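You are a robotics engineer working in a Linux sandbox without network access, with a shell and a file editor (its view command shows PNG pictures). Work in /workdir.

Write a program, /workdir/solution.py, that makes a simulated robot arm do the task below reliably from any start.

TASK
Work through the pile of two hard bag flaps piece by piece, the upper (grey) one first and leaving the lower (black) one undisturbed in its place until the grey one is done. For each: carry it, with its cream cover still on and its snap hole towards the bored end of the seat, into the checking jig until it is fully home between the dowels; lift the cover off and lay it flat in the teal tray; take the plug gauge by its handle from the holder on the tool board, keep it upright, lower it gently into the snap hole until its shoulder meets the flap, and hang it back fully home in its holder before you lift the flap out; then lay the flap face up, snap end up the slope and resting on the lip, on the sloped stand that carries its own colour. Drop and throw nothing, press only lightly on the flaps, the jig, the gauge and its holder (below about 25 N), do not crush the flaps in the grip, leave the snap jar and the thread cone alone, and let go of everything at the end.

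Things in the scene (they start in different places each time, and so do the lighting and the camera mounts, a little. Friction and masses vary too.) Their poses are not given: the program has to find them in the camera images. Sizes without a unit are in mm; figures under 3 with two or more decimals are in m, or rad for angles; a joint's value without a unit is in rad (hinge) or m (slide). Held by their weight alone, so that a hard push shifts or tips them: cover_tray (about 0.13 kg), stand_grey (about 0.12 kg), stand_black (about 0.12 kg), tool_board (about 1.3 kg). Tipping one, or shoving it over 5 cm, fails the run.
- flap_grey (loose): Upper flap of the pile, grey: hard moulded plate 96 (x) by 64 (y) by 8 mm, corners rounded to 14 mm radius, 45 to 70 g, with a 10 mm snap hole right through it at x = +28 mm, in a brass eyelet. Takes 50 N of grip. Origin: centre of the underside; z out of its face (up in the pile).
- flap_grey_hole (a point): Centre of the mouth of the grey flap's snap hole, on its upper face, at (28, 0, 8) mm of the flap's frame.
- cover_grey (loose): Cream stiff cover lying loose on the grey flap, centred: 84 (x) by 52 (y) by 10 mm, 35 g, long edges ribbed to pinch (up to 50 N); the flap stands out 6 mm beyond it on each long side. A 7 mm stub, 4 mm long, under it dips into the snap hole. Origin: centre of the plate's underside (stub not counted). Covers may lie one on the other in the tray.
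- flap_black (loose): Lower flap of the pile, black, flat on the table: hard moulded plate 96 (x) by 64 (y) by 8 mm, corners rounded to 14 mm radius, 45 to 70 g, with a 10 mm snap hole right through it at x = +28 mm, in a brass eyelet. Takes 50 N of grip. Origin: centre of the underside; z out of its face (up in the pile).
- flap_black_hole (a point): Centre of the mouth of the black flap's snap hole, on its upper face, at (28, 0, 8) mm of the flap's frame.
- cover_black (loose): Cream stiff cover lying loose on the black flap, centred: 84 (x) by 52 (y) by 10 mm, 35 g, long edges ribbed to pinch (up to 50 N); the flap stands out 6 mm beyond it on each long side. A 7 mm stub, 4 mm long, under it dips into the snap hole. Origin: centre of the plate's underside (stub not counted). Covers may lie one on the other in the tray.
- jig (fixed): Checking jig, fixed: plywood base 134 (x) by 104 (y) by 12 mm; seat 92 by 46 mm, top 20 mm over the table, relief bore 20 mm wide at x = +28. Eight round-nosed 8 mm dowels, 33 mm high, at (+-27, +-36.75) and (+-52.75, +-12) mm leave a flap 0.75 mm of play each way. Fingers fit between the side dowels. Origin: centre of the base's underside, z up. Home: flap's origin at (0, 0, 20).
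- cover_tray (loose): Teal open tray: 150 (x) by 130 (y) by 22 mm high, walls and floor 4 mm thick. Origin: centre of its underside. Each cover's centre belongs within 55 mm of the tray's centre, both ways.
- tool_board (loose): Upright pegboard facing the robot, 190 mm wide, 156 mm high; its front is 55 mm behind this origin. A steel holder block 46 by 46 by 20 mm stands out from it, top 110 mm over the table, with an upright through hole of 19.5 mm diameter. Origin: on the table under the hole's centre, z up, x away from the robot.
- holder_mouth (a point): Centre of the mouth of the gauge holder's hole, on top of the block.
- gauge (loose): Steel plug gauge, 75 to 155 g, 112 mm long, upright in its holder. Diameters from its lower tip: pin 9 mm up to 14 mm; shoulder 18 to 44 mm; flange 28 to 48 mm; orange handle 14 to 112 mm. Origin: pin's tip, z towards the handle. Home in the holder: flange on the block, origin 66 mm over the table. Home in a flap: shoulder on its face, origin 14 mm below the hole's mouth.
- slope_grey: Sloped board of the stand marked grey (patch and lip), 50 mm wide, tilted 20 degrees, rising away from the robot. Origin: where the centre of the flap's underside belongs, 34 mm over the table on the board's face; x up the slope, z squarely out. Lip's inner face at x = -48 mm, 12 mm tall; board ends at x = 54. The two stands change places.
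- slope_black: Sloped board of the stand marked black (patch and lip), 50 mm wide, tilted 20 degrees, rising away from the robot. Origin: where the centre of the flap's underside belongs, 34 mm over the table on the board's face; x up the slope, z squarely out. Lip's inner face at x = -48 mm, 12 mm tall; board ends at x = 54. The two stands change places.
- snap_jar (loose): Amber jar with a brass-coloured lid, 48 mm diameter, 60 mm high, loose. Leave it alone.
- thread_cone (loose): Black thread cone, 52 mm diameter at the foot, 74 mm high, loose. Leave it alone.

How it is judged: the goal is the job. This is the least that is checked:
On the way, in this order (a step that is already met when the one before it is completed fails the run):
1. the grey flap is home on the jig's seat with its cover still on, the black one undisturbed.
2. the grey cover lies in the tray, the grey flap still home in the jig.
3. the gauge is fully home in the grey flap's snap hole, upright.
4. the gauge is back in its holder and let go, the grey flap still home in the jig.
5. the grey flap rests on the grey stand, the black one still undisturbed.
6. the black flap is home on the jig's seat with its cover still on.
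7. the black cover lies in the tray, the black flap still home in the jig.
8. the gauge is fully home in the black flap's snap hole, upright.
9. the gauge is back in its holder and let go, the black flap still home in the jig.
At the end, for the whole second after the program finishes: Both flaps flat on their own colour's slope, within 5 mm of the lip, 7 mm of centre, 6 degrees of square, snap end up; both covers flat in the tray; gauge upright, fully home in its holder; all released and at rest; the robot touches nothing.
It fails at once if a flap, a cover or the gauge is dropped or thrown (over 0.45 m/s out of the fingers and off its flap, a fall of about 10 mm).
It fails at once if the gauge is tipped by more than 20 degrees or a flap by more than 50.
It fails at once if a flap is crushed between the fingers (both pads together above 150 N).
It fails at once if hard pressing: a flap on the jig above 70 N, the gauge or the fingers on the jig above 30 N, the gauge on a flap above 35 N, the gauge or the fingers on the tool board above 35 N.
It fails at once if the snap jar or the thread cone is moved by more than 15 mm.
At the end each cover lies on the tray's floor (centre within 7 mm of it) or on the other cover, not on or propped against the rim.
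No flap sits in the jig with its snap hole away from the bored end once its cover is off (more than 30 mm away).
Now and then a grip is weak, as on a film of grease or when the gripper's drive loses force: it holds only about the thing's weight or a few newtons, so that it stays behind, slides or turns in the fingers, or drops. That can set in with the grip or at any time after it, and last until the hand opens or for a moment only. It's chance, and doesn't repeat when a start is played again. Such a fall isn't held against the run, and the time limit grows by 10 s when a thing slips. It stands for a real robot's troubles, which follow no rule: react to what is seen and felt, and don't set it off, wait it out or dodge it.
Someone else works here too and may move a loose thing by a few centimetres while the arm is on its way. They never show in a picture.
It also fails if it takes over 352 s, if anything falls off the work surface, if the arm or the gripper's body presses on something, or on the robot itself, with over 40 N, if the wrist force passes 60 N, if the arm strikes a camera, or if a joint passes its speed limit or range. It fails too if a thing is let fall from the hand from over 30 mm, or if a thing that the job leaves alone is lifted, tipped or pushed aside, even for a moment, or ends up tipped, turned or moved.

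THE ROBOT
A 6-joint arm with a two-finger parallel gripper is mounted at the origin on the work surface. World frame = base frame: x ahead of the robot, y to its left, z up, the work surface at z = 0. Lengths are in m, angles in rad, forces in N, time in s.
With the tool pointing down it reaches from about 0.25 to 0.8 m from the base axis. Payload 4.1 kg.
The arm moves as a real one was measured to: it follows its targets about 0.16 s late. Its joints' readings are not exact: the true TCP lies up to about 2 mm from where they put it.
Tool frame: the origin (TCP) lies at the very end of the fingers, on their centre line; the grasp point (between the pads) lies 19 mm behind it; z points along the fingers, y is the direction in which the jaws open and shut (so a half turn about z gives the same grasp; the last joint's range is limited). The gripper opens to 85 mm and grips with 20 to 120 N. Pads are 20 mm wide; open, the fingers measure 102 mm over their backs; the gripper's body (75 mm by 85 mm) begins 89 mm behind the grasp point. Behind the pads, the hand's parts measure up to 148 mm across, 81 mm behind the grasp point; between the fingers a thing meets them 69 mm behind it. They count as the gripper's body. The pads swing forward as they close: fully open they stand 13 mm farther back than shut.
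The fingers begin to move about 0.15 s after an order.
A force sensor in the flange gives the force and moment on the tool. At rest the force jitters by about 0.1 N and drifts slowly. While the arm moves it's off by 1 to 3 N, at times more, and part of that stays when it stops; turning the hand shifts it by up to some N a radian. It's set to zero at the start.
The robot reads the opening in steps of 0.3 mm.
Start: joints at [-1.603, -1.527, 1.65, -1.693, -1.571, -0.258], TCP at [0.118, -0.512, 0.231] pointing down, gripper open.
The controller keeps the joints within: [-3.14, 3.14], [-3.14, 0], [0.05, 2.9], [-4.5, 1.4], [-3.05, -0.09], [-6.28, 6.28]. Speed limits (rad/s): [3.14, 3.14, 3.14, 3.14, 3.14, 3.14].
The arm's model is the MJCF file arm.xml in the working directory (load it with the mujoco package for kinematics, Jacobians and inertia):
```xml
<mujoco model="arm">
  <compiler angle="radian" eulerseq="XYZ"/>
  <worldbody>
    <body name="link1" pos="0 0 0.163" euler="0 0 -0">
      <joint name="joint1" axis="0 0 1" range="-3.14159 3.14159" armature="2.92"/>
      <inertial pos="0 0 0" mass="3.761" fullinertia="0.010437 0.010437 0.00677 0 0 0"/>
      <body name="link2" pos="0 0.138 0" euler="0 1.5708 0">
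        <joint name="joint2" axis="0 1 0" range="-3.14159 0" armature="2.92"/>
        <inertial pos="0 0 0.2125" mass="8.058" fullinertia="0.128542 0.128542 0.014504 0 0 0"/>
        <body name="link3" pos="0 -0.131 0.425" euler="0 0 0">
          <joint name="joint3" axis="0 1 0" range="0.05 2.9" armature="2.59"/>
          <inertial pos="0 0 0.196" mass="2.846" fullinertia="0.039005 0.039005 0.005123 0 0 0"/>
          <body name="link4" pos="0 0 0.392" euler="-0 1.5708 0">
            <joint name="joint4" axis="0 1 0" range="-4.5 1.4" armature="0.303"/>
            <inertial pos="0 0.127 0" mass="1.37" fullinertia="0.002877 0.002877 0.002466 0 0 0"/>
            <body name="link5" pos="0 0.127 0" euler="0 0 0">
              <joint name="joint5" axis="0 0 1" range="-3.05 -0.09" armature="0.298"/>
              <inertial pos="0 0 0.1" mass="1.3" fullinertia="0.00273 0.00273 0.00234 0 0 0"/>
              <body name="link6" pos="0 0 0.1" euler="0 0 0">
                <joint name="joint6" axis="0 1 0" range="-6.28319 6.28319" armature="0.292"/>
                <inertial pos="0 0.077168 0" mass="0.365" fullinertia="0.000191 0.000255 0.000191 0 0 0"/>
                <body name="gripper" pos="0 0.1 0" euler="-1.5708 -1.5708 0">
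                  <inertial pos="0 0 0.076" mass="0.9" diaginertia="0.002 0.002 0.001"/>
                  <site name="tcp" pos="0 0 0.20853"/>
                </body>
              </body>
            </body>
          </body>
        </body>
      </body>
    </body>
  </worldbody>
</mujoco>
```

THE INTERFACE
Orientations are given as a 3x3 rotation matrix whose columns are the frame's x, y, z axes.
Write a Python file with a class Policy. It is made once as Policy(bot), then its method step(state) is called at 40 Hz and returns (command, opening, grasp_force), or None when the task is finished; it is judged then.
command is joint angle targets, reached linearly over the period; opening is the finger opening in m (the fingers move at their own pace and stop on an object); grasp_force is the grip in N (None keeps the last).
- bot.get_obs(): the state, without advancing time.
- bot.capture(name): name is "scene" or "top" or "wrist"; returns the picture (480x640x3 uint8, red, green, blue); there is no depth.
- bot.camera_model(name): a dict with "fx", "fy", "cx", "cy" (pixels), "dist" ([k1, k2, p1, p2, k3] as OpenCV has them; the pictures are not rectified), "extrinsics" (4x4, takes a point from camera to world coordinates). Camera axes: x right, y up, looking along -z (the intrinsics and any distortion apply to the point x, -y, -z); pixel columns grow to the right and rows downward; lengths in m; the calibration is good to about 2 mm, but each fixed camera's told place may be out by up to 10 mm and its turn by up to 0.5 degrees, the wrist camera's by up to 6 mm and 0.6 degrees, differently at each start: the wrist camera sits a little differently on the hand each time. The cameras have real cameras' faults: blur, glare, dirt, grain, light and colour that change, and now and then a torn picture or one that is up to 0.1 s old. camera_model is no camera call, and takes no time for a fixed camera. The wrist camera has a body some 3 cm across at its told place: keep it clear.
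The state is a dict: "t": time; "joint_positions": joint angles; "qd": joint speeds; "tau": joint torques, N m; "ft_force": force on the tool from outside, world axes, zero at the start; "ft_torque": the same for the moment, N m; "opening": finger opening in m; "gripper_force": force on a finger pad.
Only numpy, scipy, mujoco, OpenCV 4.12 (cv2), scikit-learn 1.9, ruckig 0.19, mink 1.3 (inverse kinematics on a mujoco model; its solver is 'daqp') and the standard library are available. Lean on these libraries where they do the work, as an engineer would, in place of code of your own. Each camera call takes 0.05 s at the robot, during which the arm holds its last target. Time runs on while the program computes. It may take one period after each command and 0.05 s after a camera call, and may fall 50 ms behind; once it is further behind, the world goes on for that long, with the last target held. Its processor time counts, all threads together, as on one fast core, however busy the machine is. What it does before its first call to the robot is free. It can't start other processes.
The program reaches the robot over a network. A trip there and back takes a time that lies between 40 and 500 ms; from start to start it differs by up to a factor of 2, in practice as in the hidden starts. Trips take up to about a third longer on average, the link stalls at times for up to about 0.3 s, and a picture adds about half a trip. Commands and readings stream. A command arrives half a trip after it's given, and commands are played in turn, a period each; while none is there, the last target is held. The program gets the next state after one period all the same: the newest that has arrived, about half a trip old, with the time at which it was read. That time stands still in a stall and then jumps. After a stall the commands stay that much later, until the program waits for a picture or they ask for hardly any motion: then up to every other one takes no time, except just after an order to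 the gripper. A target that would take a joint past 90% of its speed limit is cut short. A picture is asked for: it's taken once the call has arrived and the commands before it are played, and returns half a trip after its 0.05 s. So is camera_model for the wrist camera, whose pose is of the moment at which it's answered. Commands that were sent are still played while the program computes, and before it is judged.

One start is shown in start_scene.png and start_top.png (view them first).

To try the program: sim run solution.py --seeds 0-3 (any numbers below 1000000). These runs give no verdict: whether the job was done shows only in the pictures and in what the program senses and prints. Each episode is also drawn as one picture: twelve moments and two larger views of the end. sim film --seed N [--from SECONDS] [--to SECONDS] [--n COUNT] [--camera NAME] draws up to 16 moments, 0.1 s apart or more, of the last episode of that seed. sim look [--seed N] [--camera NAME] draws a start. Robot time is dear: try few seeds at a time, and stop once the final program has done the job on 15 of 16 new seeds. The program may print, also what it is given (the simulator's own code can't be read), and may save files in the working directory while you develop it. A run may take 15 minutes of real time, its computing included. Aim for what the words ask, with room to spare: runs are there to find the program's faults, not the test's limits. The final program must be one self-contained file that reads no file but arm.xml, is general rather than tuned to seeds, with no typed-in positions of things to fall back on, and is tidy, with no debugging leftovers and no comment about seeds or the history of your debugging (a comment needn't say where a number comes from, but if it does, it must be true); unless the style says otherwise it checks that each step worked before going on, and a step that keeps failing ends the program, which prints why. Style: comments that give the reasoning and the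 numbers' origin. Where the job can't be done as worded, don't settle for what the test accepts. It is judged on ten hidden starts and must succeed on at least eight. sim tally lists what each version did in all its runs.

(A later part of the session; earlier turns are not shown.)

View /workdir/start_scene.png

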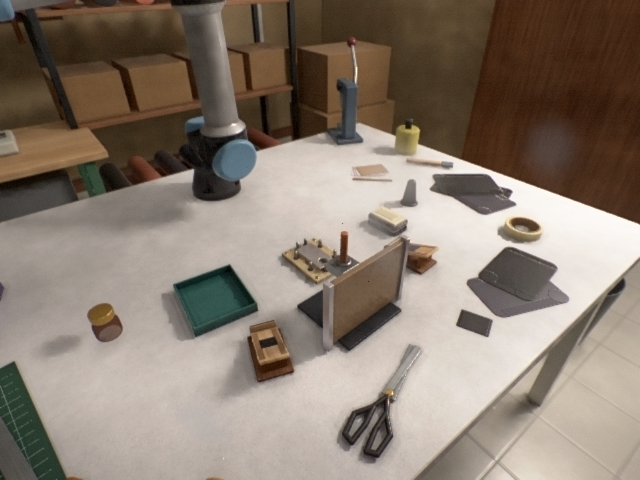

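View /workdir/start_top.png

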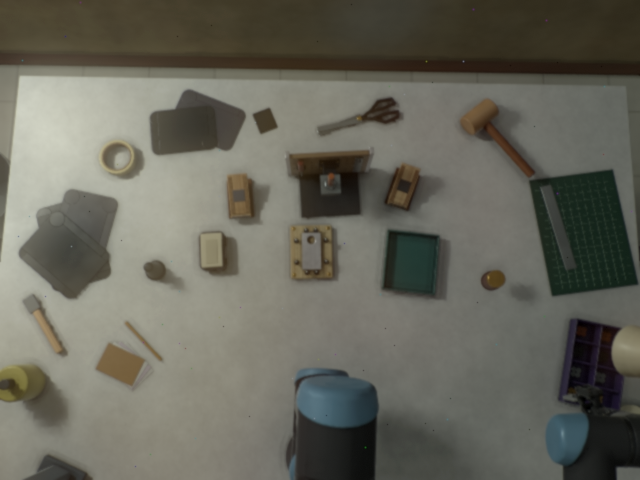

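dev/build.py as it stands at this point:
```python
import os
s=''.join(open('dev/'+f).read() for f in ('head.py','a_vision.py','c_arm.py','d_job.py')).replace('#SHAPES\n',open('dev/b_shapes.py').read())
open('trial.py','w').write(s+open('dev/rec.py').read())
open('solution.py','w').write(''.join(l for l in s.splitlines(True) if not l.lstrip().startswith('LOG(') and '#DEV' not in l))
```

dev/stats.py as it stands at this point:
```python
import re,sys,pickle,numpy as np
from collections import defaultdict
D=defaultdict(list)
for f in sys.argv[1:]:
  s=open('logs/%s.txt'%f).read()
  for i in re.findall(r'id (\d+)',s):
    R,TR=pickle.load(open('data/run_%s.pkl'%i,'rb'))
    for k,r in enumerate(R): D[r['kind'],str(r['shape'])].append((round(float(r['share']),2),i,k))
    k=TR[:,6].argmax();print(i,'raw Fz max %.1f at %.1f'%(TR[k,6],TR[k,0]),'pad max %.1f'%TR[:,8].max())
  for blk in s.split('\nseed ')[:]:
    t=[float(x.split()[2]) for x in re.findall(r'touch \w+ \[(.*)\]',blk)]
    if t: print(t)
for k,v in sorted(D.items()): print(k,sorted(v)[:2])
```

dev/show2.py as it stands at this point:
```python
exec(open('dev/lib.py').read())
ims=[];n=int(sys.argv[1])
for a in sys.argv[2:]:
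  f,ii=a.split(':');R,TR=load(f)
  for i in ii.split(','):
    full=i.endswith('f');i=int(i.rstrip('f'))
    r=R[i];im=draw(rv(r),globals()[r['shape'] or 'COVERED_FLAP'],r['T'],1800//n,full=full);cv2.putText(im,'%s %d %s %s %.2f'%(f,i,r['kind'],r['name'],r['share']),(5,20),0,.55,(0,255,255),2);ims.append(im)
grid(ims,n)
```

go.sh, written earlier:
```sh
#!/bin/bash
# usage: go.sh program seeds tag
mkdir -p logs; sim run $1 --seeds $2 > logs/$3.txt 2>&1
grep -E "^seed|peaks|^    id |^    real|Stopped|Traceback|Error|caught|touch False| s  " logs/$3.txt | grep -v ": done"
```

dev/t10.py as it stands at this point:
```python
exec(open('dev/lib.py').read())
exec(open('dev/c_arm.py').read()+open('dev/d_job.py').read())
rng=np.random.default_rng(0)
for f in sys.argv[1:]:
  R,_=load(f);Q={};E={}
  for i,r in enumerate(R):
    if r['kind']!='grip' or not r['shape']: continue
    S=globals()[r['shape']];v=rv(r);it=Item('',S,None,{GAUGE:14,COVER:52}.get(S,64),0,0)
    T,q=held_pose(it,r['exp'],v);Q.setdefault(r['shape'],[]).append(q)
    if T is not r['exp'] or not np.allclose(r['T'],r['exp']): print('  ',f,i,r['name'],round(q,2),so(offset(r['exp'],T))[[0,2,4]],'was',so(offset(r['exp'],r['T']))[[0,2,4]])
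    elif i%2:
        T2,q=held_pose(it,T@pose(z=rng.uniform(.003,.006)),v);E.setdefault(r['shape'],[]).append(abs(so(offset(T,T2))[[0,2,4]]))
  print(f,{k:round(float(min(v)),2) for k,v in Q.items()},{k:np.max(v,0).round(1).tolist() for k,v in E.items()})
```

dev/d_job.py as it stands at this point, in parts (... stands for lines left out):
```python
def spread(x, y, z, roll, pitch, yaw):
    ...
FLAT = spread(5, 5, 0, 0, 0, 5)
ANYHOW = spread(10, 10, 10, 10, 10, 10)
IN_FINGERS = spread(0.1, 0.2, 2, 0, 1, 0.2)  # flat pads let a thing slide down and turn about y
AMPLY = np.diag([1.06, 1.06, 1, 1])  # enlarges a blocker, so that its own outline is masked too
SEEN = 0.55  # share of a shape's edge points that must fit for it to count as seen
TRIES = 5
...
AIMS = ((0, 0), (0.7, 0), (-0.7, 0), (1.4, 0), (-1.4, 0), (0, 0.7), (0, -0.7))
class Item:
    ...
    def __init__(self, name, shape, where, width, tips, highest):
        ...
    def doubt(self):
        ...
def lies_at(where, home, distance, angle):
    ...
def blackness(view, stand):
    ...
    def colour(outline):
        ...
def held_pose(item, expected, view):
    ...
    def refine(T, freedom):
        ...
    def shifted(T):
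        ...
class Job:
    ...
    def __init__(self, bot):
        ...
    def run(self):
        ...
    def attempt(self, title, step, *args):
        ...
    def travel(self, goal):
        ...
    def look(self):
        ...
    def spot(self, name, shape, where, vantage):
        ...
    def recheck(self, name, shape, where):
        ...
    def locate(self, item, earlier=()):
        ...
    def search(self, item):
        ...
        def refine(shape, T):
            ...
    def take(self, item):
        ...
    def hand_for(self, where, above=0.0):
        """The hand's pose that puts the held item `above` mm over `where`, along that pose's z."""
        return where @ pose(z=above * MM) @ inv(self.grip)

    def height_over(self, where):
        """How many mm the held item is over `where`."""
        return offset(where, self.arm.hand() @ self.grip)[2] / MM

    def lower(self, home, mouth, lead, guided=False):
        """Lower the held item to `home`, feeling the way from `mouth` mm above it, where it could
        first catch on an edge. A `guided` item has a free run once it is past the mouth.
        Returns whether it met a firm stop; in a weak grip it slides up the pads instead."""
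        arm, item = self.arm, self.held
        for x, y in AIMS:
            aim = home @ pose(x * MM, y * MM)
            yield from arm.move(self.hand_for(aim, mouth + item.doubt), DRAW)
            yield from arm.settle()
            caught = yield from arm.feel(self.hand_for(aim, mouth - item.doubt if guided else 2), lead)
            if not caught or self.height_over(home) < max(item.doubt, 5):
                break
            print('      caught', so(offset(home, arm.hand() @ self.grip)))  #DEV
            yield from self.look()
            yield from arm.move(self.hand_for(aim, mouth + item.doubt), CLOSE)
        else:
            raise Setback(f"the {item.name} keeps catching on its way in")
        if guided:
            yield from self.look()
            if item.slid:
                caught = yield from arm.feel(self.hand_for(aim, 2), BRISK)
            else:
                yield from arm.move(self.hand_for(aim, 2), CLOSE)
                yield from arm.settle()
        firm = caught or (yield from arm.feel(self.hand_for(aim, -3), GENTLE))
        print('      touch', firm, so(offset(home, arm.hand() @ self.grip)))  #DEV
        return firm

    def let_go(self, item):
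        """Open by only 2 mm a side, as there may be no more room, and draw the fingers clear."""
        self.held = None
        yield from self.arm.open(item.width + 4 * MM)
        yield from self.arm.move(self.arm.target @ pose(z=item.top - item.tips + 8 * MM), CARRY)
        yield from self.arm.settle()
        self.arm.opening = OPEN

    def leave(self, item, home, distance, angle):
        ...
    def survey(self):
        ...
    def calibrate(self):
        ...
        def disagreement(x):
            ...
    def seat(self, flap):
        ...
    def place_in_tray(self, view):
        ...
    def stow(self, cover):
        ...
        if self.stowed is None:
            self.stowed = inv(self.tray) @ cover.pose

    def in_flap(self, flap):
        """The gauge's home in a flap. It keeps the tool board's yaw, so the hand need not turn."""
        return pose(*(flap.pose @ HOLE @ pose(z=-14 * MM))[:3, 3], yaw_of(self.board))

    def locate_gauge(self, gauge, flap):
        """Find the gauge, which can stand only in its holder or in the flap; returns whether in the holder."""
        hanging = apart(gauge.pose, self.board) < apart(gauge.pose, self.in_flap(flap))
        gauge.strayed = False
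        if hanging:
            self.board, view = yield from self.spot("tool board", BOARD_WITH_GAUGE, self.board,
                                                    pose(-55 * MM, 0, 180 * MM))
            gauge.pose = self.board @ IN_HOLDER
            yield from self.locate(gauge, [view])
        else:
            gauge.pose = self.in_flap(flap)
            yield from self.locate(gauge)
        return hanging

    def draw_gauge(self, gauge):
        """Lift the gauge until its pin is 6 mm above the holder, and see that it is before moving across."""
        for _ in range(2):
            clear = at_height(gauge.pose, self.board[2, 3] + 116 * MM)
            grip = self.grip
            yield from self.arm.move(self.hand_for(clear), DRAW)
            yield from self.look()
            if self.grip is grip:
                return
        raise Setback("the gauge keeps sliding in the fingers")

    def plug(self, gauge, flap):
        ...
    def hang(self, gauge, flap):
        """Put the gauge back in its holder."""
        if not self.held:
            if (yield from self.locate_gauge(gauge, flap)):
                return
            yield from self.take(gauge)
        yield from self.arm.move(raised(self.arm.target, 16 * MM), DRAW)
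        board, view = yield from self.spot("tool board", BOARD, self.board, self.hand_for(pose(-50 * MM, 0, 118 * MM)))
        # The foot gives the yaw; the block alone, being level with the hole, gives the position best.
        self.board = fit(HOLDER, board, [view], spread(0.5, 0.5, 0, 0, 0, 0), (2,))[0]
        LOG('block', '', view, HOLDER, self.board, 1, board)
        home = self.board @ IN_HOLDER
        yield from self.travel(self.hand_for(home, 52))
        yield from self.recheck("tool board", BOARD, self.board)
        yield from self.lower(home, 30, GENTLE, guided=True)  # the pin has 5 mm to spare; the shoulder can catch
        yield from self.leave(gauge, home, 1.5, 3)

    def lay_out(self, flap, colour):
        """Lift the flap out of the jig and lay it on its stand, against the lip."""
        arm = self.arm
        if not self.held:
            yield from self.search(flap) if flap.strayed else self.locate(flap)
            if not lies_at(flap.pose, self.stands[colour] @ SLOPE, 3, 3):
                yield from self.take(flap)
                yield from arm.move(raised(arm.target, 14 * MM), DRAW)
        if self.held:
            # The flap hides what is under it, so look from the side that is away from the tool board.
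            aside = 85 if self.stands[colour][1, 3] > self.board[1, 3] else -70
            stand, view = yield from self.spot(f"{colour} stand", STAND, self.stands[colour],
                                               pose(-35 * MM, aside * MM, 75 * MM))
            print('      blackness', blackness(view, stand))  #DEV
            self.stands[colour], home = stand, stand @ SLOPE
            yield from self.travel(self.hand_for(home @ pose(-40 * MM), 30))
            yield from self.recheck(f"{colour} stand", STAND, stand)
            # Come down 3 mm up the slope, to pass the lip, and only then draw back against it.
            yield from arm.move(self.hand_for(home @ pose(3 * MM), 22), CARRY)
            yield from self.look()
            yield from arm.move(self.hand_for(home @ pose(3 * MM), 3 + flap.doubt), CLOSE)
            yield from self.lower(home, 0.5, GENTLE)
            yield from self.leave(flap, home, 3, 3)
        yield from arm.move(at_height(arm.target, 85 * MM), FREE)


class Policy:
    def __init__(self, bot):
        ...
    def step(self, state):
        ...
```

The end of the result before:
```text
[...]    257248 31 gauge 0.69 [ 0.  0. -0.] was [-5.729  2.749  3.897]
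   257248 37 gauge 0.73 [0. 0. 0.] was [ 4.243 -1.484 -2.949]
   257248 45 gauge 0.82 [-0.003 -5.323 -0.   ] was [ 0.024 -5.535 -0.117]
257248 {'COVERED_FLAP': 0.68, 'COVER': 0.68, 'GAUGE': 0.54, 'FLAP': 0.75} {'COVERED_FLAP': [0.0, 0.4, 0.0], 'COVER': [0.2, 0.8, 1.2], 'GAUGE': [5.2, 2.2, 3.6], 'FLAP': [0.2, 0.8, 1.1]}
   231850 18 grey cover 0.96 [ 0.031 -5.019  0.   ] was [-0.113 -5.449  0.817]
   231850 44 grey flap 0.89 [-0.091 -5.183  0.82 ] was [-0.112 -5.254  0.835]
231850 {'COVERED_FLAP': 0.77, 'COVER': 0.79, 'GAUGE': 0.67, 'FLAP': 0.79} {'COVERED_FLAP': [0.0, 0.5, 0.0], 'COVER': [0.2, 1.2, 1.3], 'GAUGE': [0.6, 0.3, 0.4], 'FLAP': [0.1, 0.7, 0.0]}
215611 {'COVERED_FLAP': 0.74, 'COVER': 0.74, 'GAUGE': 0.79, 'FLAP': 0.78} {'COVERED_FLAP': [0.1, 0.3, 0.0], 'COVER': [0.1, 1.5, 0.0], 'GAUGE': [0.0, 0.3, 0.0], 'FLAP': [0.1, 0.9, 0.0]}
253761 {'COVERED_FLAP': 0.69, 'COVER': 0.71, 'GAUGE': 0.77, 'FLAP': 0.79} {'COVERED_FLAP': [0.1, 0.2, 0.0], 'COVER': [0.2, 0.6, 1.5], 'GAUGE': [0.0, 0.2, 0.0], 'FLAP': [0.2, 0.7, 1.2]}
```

```bash
cd /workdir; python - <<'E'
exec(open('dev/ed.py').read())
s=open('dev/d_job.py').read()
a=s.index('    def lower(');b=s.index('    def let_go(')
s=s[:a]+'''    def lower(self, home, mouth, lead):
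        """Lower the held item to `home` by feel. `mouth` is the height in mm at which it could
        catch on an edge, and `lead` the care taken there. Returns whether it met a firm stop;
        in a weak grip it slides up the pads instead."""
        arm, item = self.arm, self.held
        for x, y in AIMS:
            aim = home @ pose(x * MM, y * MM)
            yield from arm.move(self.hand_for(aim, mouth + item.doubt), DRAW)
            yield from arm.settle()
            stopped = yield from arm.feel(self.hand_for(aim, max(mouth - item.doubt, 2)), lead)
            if not stopped and self.height_over(home) > 15:
                # The long run down the holder is free, if the gauge is still where it was in the fingers.
                yield from self.look()
                if not item.slid:
                    yield from arm.move(self.hand_for(aim, 7), CLOSE)
                    yield from arm.settle()
            stopped = stopped or (yield from arm.feel(self.hand_for(aim, 2), BRISK))
            stopped = stopped or (yield from arm.feel(self.hand_for(aim, -3), GENTLE))
            print('      touch', stopped, so(offset(home, arm.hand() @ self.grip)))  #DEV
            if self.height_over(home) < 7.5:  # every edge to catch on is at least 9 mm above home
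                return stopped
            print('      caught')  #DEV
            yield from self.look()
            yield from arm.move(self.hand_for(aim, mouth + item.doubt), CLOSE)
        raise Setback(f"the {item.name} keeps catching on its way in")

'''+s[b:]
a=s.index('    def locate_gauge(');b=s.index('    def lay_out(')
s=s[:a]+'''    def hanging(self, gauge, flap):
        """Whether the gauge was last left in its holder. The only other place where it can stand is the flap."""
        return apart(gauge.pose, self.board) < apart(gauge.pose, self.in_flap(flap))

    def locate_gauge(self, gauge, flap):
        if gauge.strayed and min(apart(gauge.pose, T) for T in (self.board, self.in_flap(flap))) > 60 * MM:
            raise Setback("the gauge has fallen where it cannot stand")
        gauge.strayed, views = False, []
        if self.hanging(gauge, flap):
            self.board, view = yield from self.spot("tool board", BOARD_WITH_GAUGE, self.board,
                                                    pose(-55 * MM, 0, 180 * MM))
            gauge.pose, views = self.board @ IN_HOLDER, [view]
        else:
            gauge.pose = self.in_flap(flap)
        yield from self.locate(gauge, views)

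    def draw_gauge(self, gauge):
        """Lift the gauge until its pin is 6 mm above the holder, and see that it is before moving across."""
        clear = at_height(gauge.pose, self.board[2, 3] + 116 * MM)
        for _ in range(TRIES):
            yield from self.arm.move(raised(self.arm.target, -self.height_over(clear) * MM), DRAW)
            yield from self.look()
            if self.height_over(clear) > -1:
                return

    def plug(self, gauge, flap):
        """Lower the gauge into the snap hole until its shoulder meets the flap."""
        if not self.held:
            if self.hanging(gauge, flap):
                # The flap has more play in the jig than the pin has in the hole, so measure the hole itself.
                flap.pose, view = yield from self.spot(flap.name, FLAP, flap.pose, pose(-40 * MM, 0, 45 * MM))
                hole, share = fit(EYELET, flap.pose @ HOLE, [view], spread(0.3, 0.3, 0, 0, 0, 0), (2,))
                LOG('hole', '', view, EYELET, hole, share, flap.pose @ HOLE)
                if share < SEEN or apart(hole, self.jig @ HOLE) > 2.5 * MM:
                    raise Setback("the snap hole is not over the seat's bore")
                flap.pose = hole @ inv(HOLE)
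            yield from self.locate_gauge(gauge, flap)
            yield from self.take(gauge)
            yield from self.draw_gauge(gauge)
        home = self.in_flap(flap)
        yield from self.travel(self.hand_for(home, 50))  # high enough for any slide on the way to do no harm
        yield from self.look()
        firm = yield from self.lower(home, 14, GENTLE)
        yield from self.look()
        gauge.pose = home
        if gauge.slid or not firm or not self.arm.firm() or self.height_over(home) > 1:
            # The grip has given way, so the arm's position does not prove the gauge home. It stands
            # safely on its shoulder: let go and look, and it gets a fresh grip for the way back.
            yield from self.leave(gauge, home, 2, 3)

    def hang(self, gauge, flap):
        """Put the gauge back in its holder."""
        if not self.held:
            yield from self.locate_gauge(gauge, flap)
            if self.hanging(gauge, flap):
                return
            yield from self.take(gauge)
        yield from self.arm.move(raised(self.arm.target, 16 * MM), DRAW)
        vantage = self.hand_for(pose(-50 * MM, 0, 118 * MM))
        board, view = yield from self.spot("tool board", BOARD, self.board, vantage)
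        # The foot gives the yaw; the block alone, being level with the hole, gives the position best.
        self.board = fit(HOLDER, board, [view], spread(0.5, 0.5, 0, 0, 0, 0), (2,))[0]
        LOG('block', '', view, HOLDER, self.board, 1, board)
        home = self.board @ IN_HOLDER
        yield from self.travel(self.hand_for(home, 54))
        yield from self.recheck("tool board", BOARD, self.board)
        yield from self.lower(home, 30, GENTLE)  # the pin has 5 mm to spare; it is the shoulder that can catch
        yield from self.leave(gauge, home, 1.5, 3)

'''+s[b:]
s=s.replace("116 * MM","120 * MM").replace("pin is 6 mm above","pin is 10 mm above").replace("0, 118 * MM","0, 120 * MM")
open('dev/d_job.py','w').write(s)
E
python dev/build.py; dev/go.sh trial.py 9,13,14,15 f; python dev/stats.py f
```

```text
seed 9: ran (255.12 s, 8.06 s of it while the program computed)
  peaks (forces smoothed over 0.04 s; joint_speed as a share of its limit): {'wrist_N': 12.1, 'joint_speed': 0.63}; upsets: ['cover_tray was moved 22 mm at 47.1 s']
    id 234795
     94.3 s  hang up the gauge: the tool board is no longer where it was
    139.2 s  the black flap has shifted in the fingers
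    141.4 s  seat the black flap: the grip on the black flap did not hold
    214.8 s  hang up the gauge: the tool board is no longer where it was
    real 588
seed 13: ran (241.32 s, 7.3 s of it while the program computed)
  peaks (forces smoothed over 0.04 s; joint_speed as a share of its limit): {'wrist_N': 12.73, 'joint_speed': 0.64}; upsets: ['cover_tray was moved 32 mm at 3.1 s']
    id 256126
    real 535
seed 14: ran (241.07 s, 7.51 s of it while the program computed)
  peaks (forces smoothed over 0.04 s; joint_speed as a share of its limit): {'wrist_N': 12.07, 'joint_speed': 0.63}
    id 252465
    108.7 s  the grey flap has shifted in the fingers
    110.5 s  lay out the grey flap: the grip on the grey flap did not hold
    114.4 s  the grey flap has shifted in the fingers
    116.2 s  lay out the grey flap: the grip on the grey flap did not hold
    real 558
seed 15: ran (243.52 s, 10.11 s of it while the program computed)
  peaks (forces smoothed over 0.04 s; joint_speed as a share of its limit): {'wrist_N': 10.45, 'joint_speed': 0.63}
    id 231511
     72.2 s  the gauge has shifted in the fingers
    164.3 s  the black cover has shifted in the fingers
    real 556
seed 9 drawn, picture: /workdir/pics/film_38_9.png
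seed 13 drawn, picture: /workdir/pics/film_38_13.png
seed 14 drawn, picture: /workdir/pics/film_38_14.png
seed 15 drawn, picture: /workdir/pics/film_38_15.png
234795 raw Fz max 16.2 at 115.6 pad max 33.5
256126 raw Fz max 17.7 at 113.5 pad max 33.5
252465 raw Fz max 14.1 at 140.8 pad max 40.3
231511 raw Fz max 16.7 at 225.4 pad max 38.1
[0.73, 0.58, 0.08, 0.16, 0.49, 0.84, 0.57, 0.08, 0.15, 0.5]
[0.76, 0.6, 0.09, 0.16, 0.68, 0.85, 0.58, 0.09, 0.17, 0.44]
[0.74, 0.59, 0.09, 0.16, 0.49, 0.83, 0.58, 0.09, 0.17, 0.57]
[0.75, 0.59, 0.17, 0.24, 0.69, 0.86, -0.66, 0.09, 0.16, 0.42]
('block', 'HOLDER') [(1.0, '231511', 38), (1.0, '231511', 74)]
('cal', 'JIG') [(0.87, '234795', 11), (0.87, '256126', 7)]
('confirm', 'COVER') [(0.78, '231511', 63), (0.81, '252465', 23)]
('confirm', 'COVERED_FLAP') [(0.86, '252465', 55), (0.88, '231511', 55)]
('confirm', 'FLAP') [(0.84, '256126', 48), (0.85, '231511', 50)]
('confirm', 'GAUGE') [(0.81, '231511', 33), (0.89, '256126', 76)]
('grip', 'COVER') [(0.69, '231511', 58), (0.69, '256126', 56)]
('grip', 'COVERED_FLAP') [(0.77, '231511', 14), (0.77, '231511', 15)]
('grip', 'FLAP') [(0.77, '234795', 95), (0.77, '234795', 96)]
('grip', 'GAUGE') [(0.66, '231511', 32), (0.69, '231511', 71)]
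('hole', 'EYELET') [(0.94, '252465', 25), (0.96, '231511', 25)]
('locate', 'COVER') [(0.94, '231511', 56), (0.95, '234795', 17)]
('locate', 'COVERED_FLAP') [(0.85, '231511', 13), (0.86, '231511', 52)]
('locate', 'FLAP') [(0.75, '252465', 79), (0.81, '231511', 79)]
('locate', 'GAUGE') [(0.81, '231511', 34), (0.86, '231511', 27)]
('other', 'COVER') [(0.92, '234795', 68), (0.93, '231511', 60)]
('recheck', 'BOARD') [(0.92, '252465', 76), (0.94, '231511', 40)]
('recheck', 'STAND') [(0.87, '231511', 84), (0.88, '234795', 53)]
('recheck', 'TRAY') [(0.8, '234795', 24), (0.8, '252465', 22)]
('spot', 'BOARD') [(0.73, '256126', 35), (0.74, '234795', 35)]
('spot', 'BOARD_WITH_GAUGE') [(0.71, '234795', 28), (0.83, '231511', 66)]
('spot', 'COVERED_FLAP') [(0.83, '231511', 51), (0.85, '231511', 12)]
('spot', 'FLAP') [(0.89, '252465', 64), (0.9, '231511', 64)]
('spot', 'STAND') [(0.96, '231511', 46), (0.97, '234795', 97)]
('spot', 'TRAY') [(0.95, '252465', 59), (0.97, '252465', 20)]
('top', 'BOARD') [(0.65, '256126', 1), (0.66, '234795', 1)]
('top', 'JIG') [(0.65, '234795', 5), (0.7, '231511', 5)]
('top', 'STAND') [(0.78, '231511', 4), (0.78, '234795', 4)]
('top', 'TRAY') [(0.72, '252465', 0), (0.8, '231511', 0)]
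```

```bash
cd /workdir; grep -E "^seed|tool board|block|locate gauge" logs/f.txt | grep -v top | head -48; python dev/show2.py 3 234795:28,35,36,38,42,43
```

View /workdir/pics/m.png

```text
seed 9: ran (255.12 s, 8.06 s of it while the program computed)
        28  68.7 spot tool board 0.71 [633.39  25.91  -0.28   6.58] [ 2.12  1.56  0.    0.    0.   -0.42]
        29  70.6 locate gauge 0.91 [633.22  25.58  65.72   6.58] [-0.21 -0.3   0.    0.    0.   -0.  ]
        35  91.8 spot tool board 0.74 [631.39  25.74  -0.28   6.72] [-2.01  0.06  0.    0.    0.    0.14]
        36  91.8 block  1.00 [631.48  25.5   -0.28   6.72] [ 0.06 -0.24  0.    0.    0.   -0.  ]
        38  93.5 recheck tool board 0.96 [633.79  25.99  -0.28   6.68] [ 2.35  0.21  0.    0.    0.   -0.04]
        40  94.0 recheck tool board 0.96 [633.78  25.99  -0.28   6.68] [ 2.34  0.22  0.    0.    0.   -0.04]
     94.3 s  hang up the gauge: the tool board is no longer where it was
        42  96.7 spot tool board 0.91 [633.56  25.91  -0.28   6.65] [ 2.11  0.16  0.    0.    0.   -0.07]
        43  96.7 block  1.00 [633.61  25.65  -0.28   6.65] [ 0.02 -0.27  0.    0.    0.    0.  ]
        45  98.4 recheck tool board 0.97 [633.77  25.99  -0.28   6.67] [0.2  0.33 0.   0.   0.   0.02]
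        74 188.9 spot tool board 0.90 [633.55  25.94  -0.28   6.71] [-0.03  0.3   0.    0.    0.    0.06]
        75 190.8 locate gauge 0.94 [633.48  25.59  65.72   6.71] [-0.11 -0.35  0.    0.    0.    0.  ]
        81 212.2 spot tool board 0.76 [631.41  25.73  -0.28   6.68] [-2.14  0.04  0.    0.    0.   -0.03]
        82 212.2 block  1.00 [631.45  25.49  -0.28   6.68] [ 0.01 -0.25  0.    0.    0.    0.  ]
        84 214.0 recheck tool board 0.96 [633.78  25.99  -0.28   6.68] [ 2.37  0.23  0.    0.    0.   -0.  ]
        86 214.5 recheck tool board 0.96 [633.78  25.99  -0.28   6.68] [ 2.37  0.23  0.    0.    0.   -0.  ]
    214.8 s  hang up the gauge: the tool board is no longer where it was
        88 217.1 spot tool board 0.91 [633.56  25.91  -0.28   6.66] [ 2.14  0.18  0.    0.    0.   -0.02]
        89 217.1 block  1.00 [633.59  25.65  -0.28   6.66] [ 0.   -0.27  0.    0.    0.    0.  ]
        91 218.8 recheck tool board 0.97 [633.76  25.99  -0.28   6.67] [0.21 0.32 0.   0.   0.   0.01]
seed 13: ran (241.32 s, 7.3 s of it while the program computed)
        28  70.4 spot tool board 0.89 [633.25  25.45  -0.27   4.32] [ 0.27 -0.76  0.    0.    0.   -2.68]
        29  72.3 locate gauge 0.89 [633.15  25.21  65.73   4.32] [-0.13 -0.23  0.    0.    0.   -0.  ]
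        35  94.2 spot tool board 0.73 [633.27  25.53  -0.27   4.3 ] [ 0.03  0.08  0.    0.    0.   -0.02]
        36  94.2 block  1.00 [633.45  25.4   -0.27   4.3 ] [ 0.17 -0.14  0.    0.    0.   -0.  ]
        38  96.0 recheck tool board 0.98 [633.65  25.43  -0.27   4.2 ] [ 0.2   0.01  0.    0.    0.   -0.09]
        64 178.9 spot tool board 0.90 [633.41  25.53  -0.27   4.26] [-0.03  0.13  0.    0.    0.   -0.04]
        65 180.7 locate gauge 0.89 [633.4   25.41  65.73   4.26] [-0.02 -0.12  0.    0.    0.   -0.  ]
        71 202.8 spot tool board 0.90 [633.35  25.54  -0.27   4.26] [-0.06  0.01  0.    0.    0.    0.  ]
        72 202.8 block  1.00 [633.37  25.38  -0.27   4.26] [ 0.02 -0.16  0.    0.    0.   -0.  ]
        74 204.6 recheck tool board 0.97 [633.65  25.43  -0.27   4.21] [ 0.28  0.03  0.    0.    0.   -0.05]
seed 14: ran (241.07 s, 7.51 s of it while the program computed)
        26  65.7 spot tool board 0.90 [636.91   4.11  -0.26   3.11] [ 1.05 -0.1   0.    0.    0.   -3.89]
        27  67.6 locate gauge 0.91 [636.69   3.78  65.74   3.11] [-0.24 -0.32  0.    0.    0.    0.  ]
        33  88.9 spot tool board 0.89 [636.79   4.21  -0.26   3.07] [-0.11  0.11  0.    0.    0.   -0.03]
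        34  88.9 block  1.00 [636.98   3.93  -0.26   3.07] [ 0.17 -0.29  0.    0.    0.    0.  ]
        36  90.7 recheck tool board 0.94 [637.35   4.2   -0.26   2.99] [ 0.39  0.25  0.    0.    0.   -0.09]
        66 180.8 spot tool board 0.91 [636.98   4.16  -0.26   3.  ] [ 0.01  0.22  0.    0.    0.   -0.07]
        67 182.7 locate gauge 0.91 [636.85   3.9   65.74   3.  ] [-0.14 -0.25  0.    0.    0.    0.  ]
        73 203.5 spot tool board 0.90 [636.91   4.2   -0.26   2.97] [-0.07  0.05  0.    0.    0.   -0.04]
        74 203.5 block  1.00 [636.97   3.93  -0.26   2.97] [ 0.05 -0.27  0.    0.    0.   -0.  ]
        76 205.3 recheck tool board 0.92 [637.38   4.2   -0.26   2.98] [0.42 0.24 0.   0.   0.   0.01]
seed 15: ran (243.52 s, 10.11 s of it while the program computed)
        26  64.9 spot tool board 0.90 [637.27  -0.14  -0.28   4.81] [ 3.12  0.3   0.    0.    0.   -2.19]
        27  66.6 locate gauge 0.86 [637.03  -0.45  65.72   4.81] [-0.27 -0.28  0.    0.    0.   -0.  ]
        34  95.4 locate gauge 0.81 [515.29 -29.05  13.72   4.81] [-0.06  0.05  0.    0.    0.   -0.  ]
        37 102.2 spot tool board 0.90 [637.18  -0.1   -0.28   4.9 ] [-0.09  0.05  0.    0.    0.    0.09]
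```

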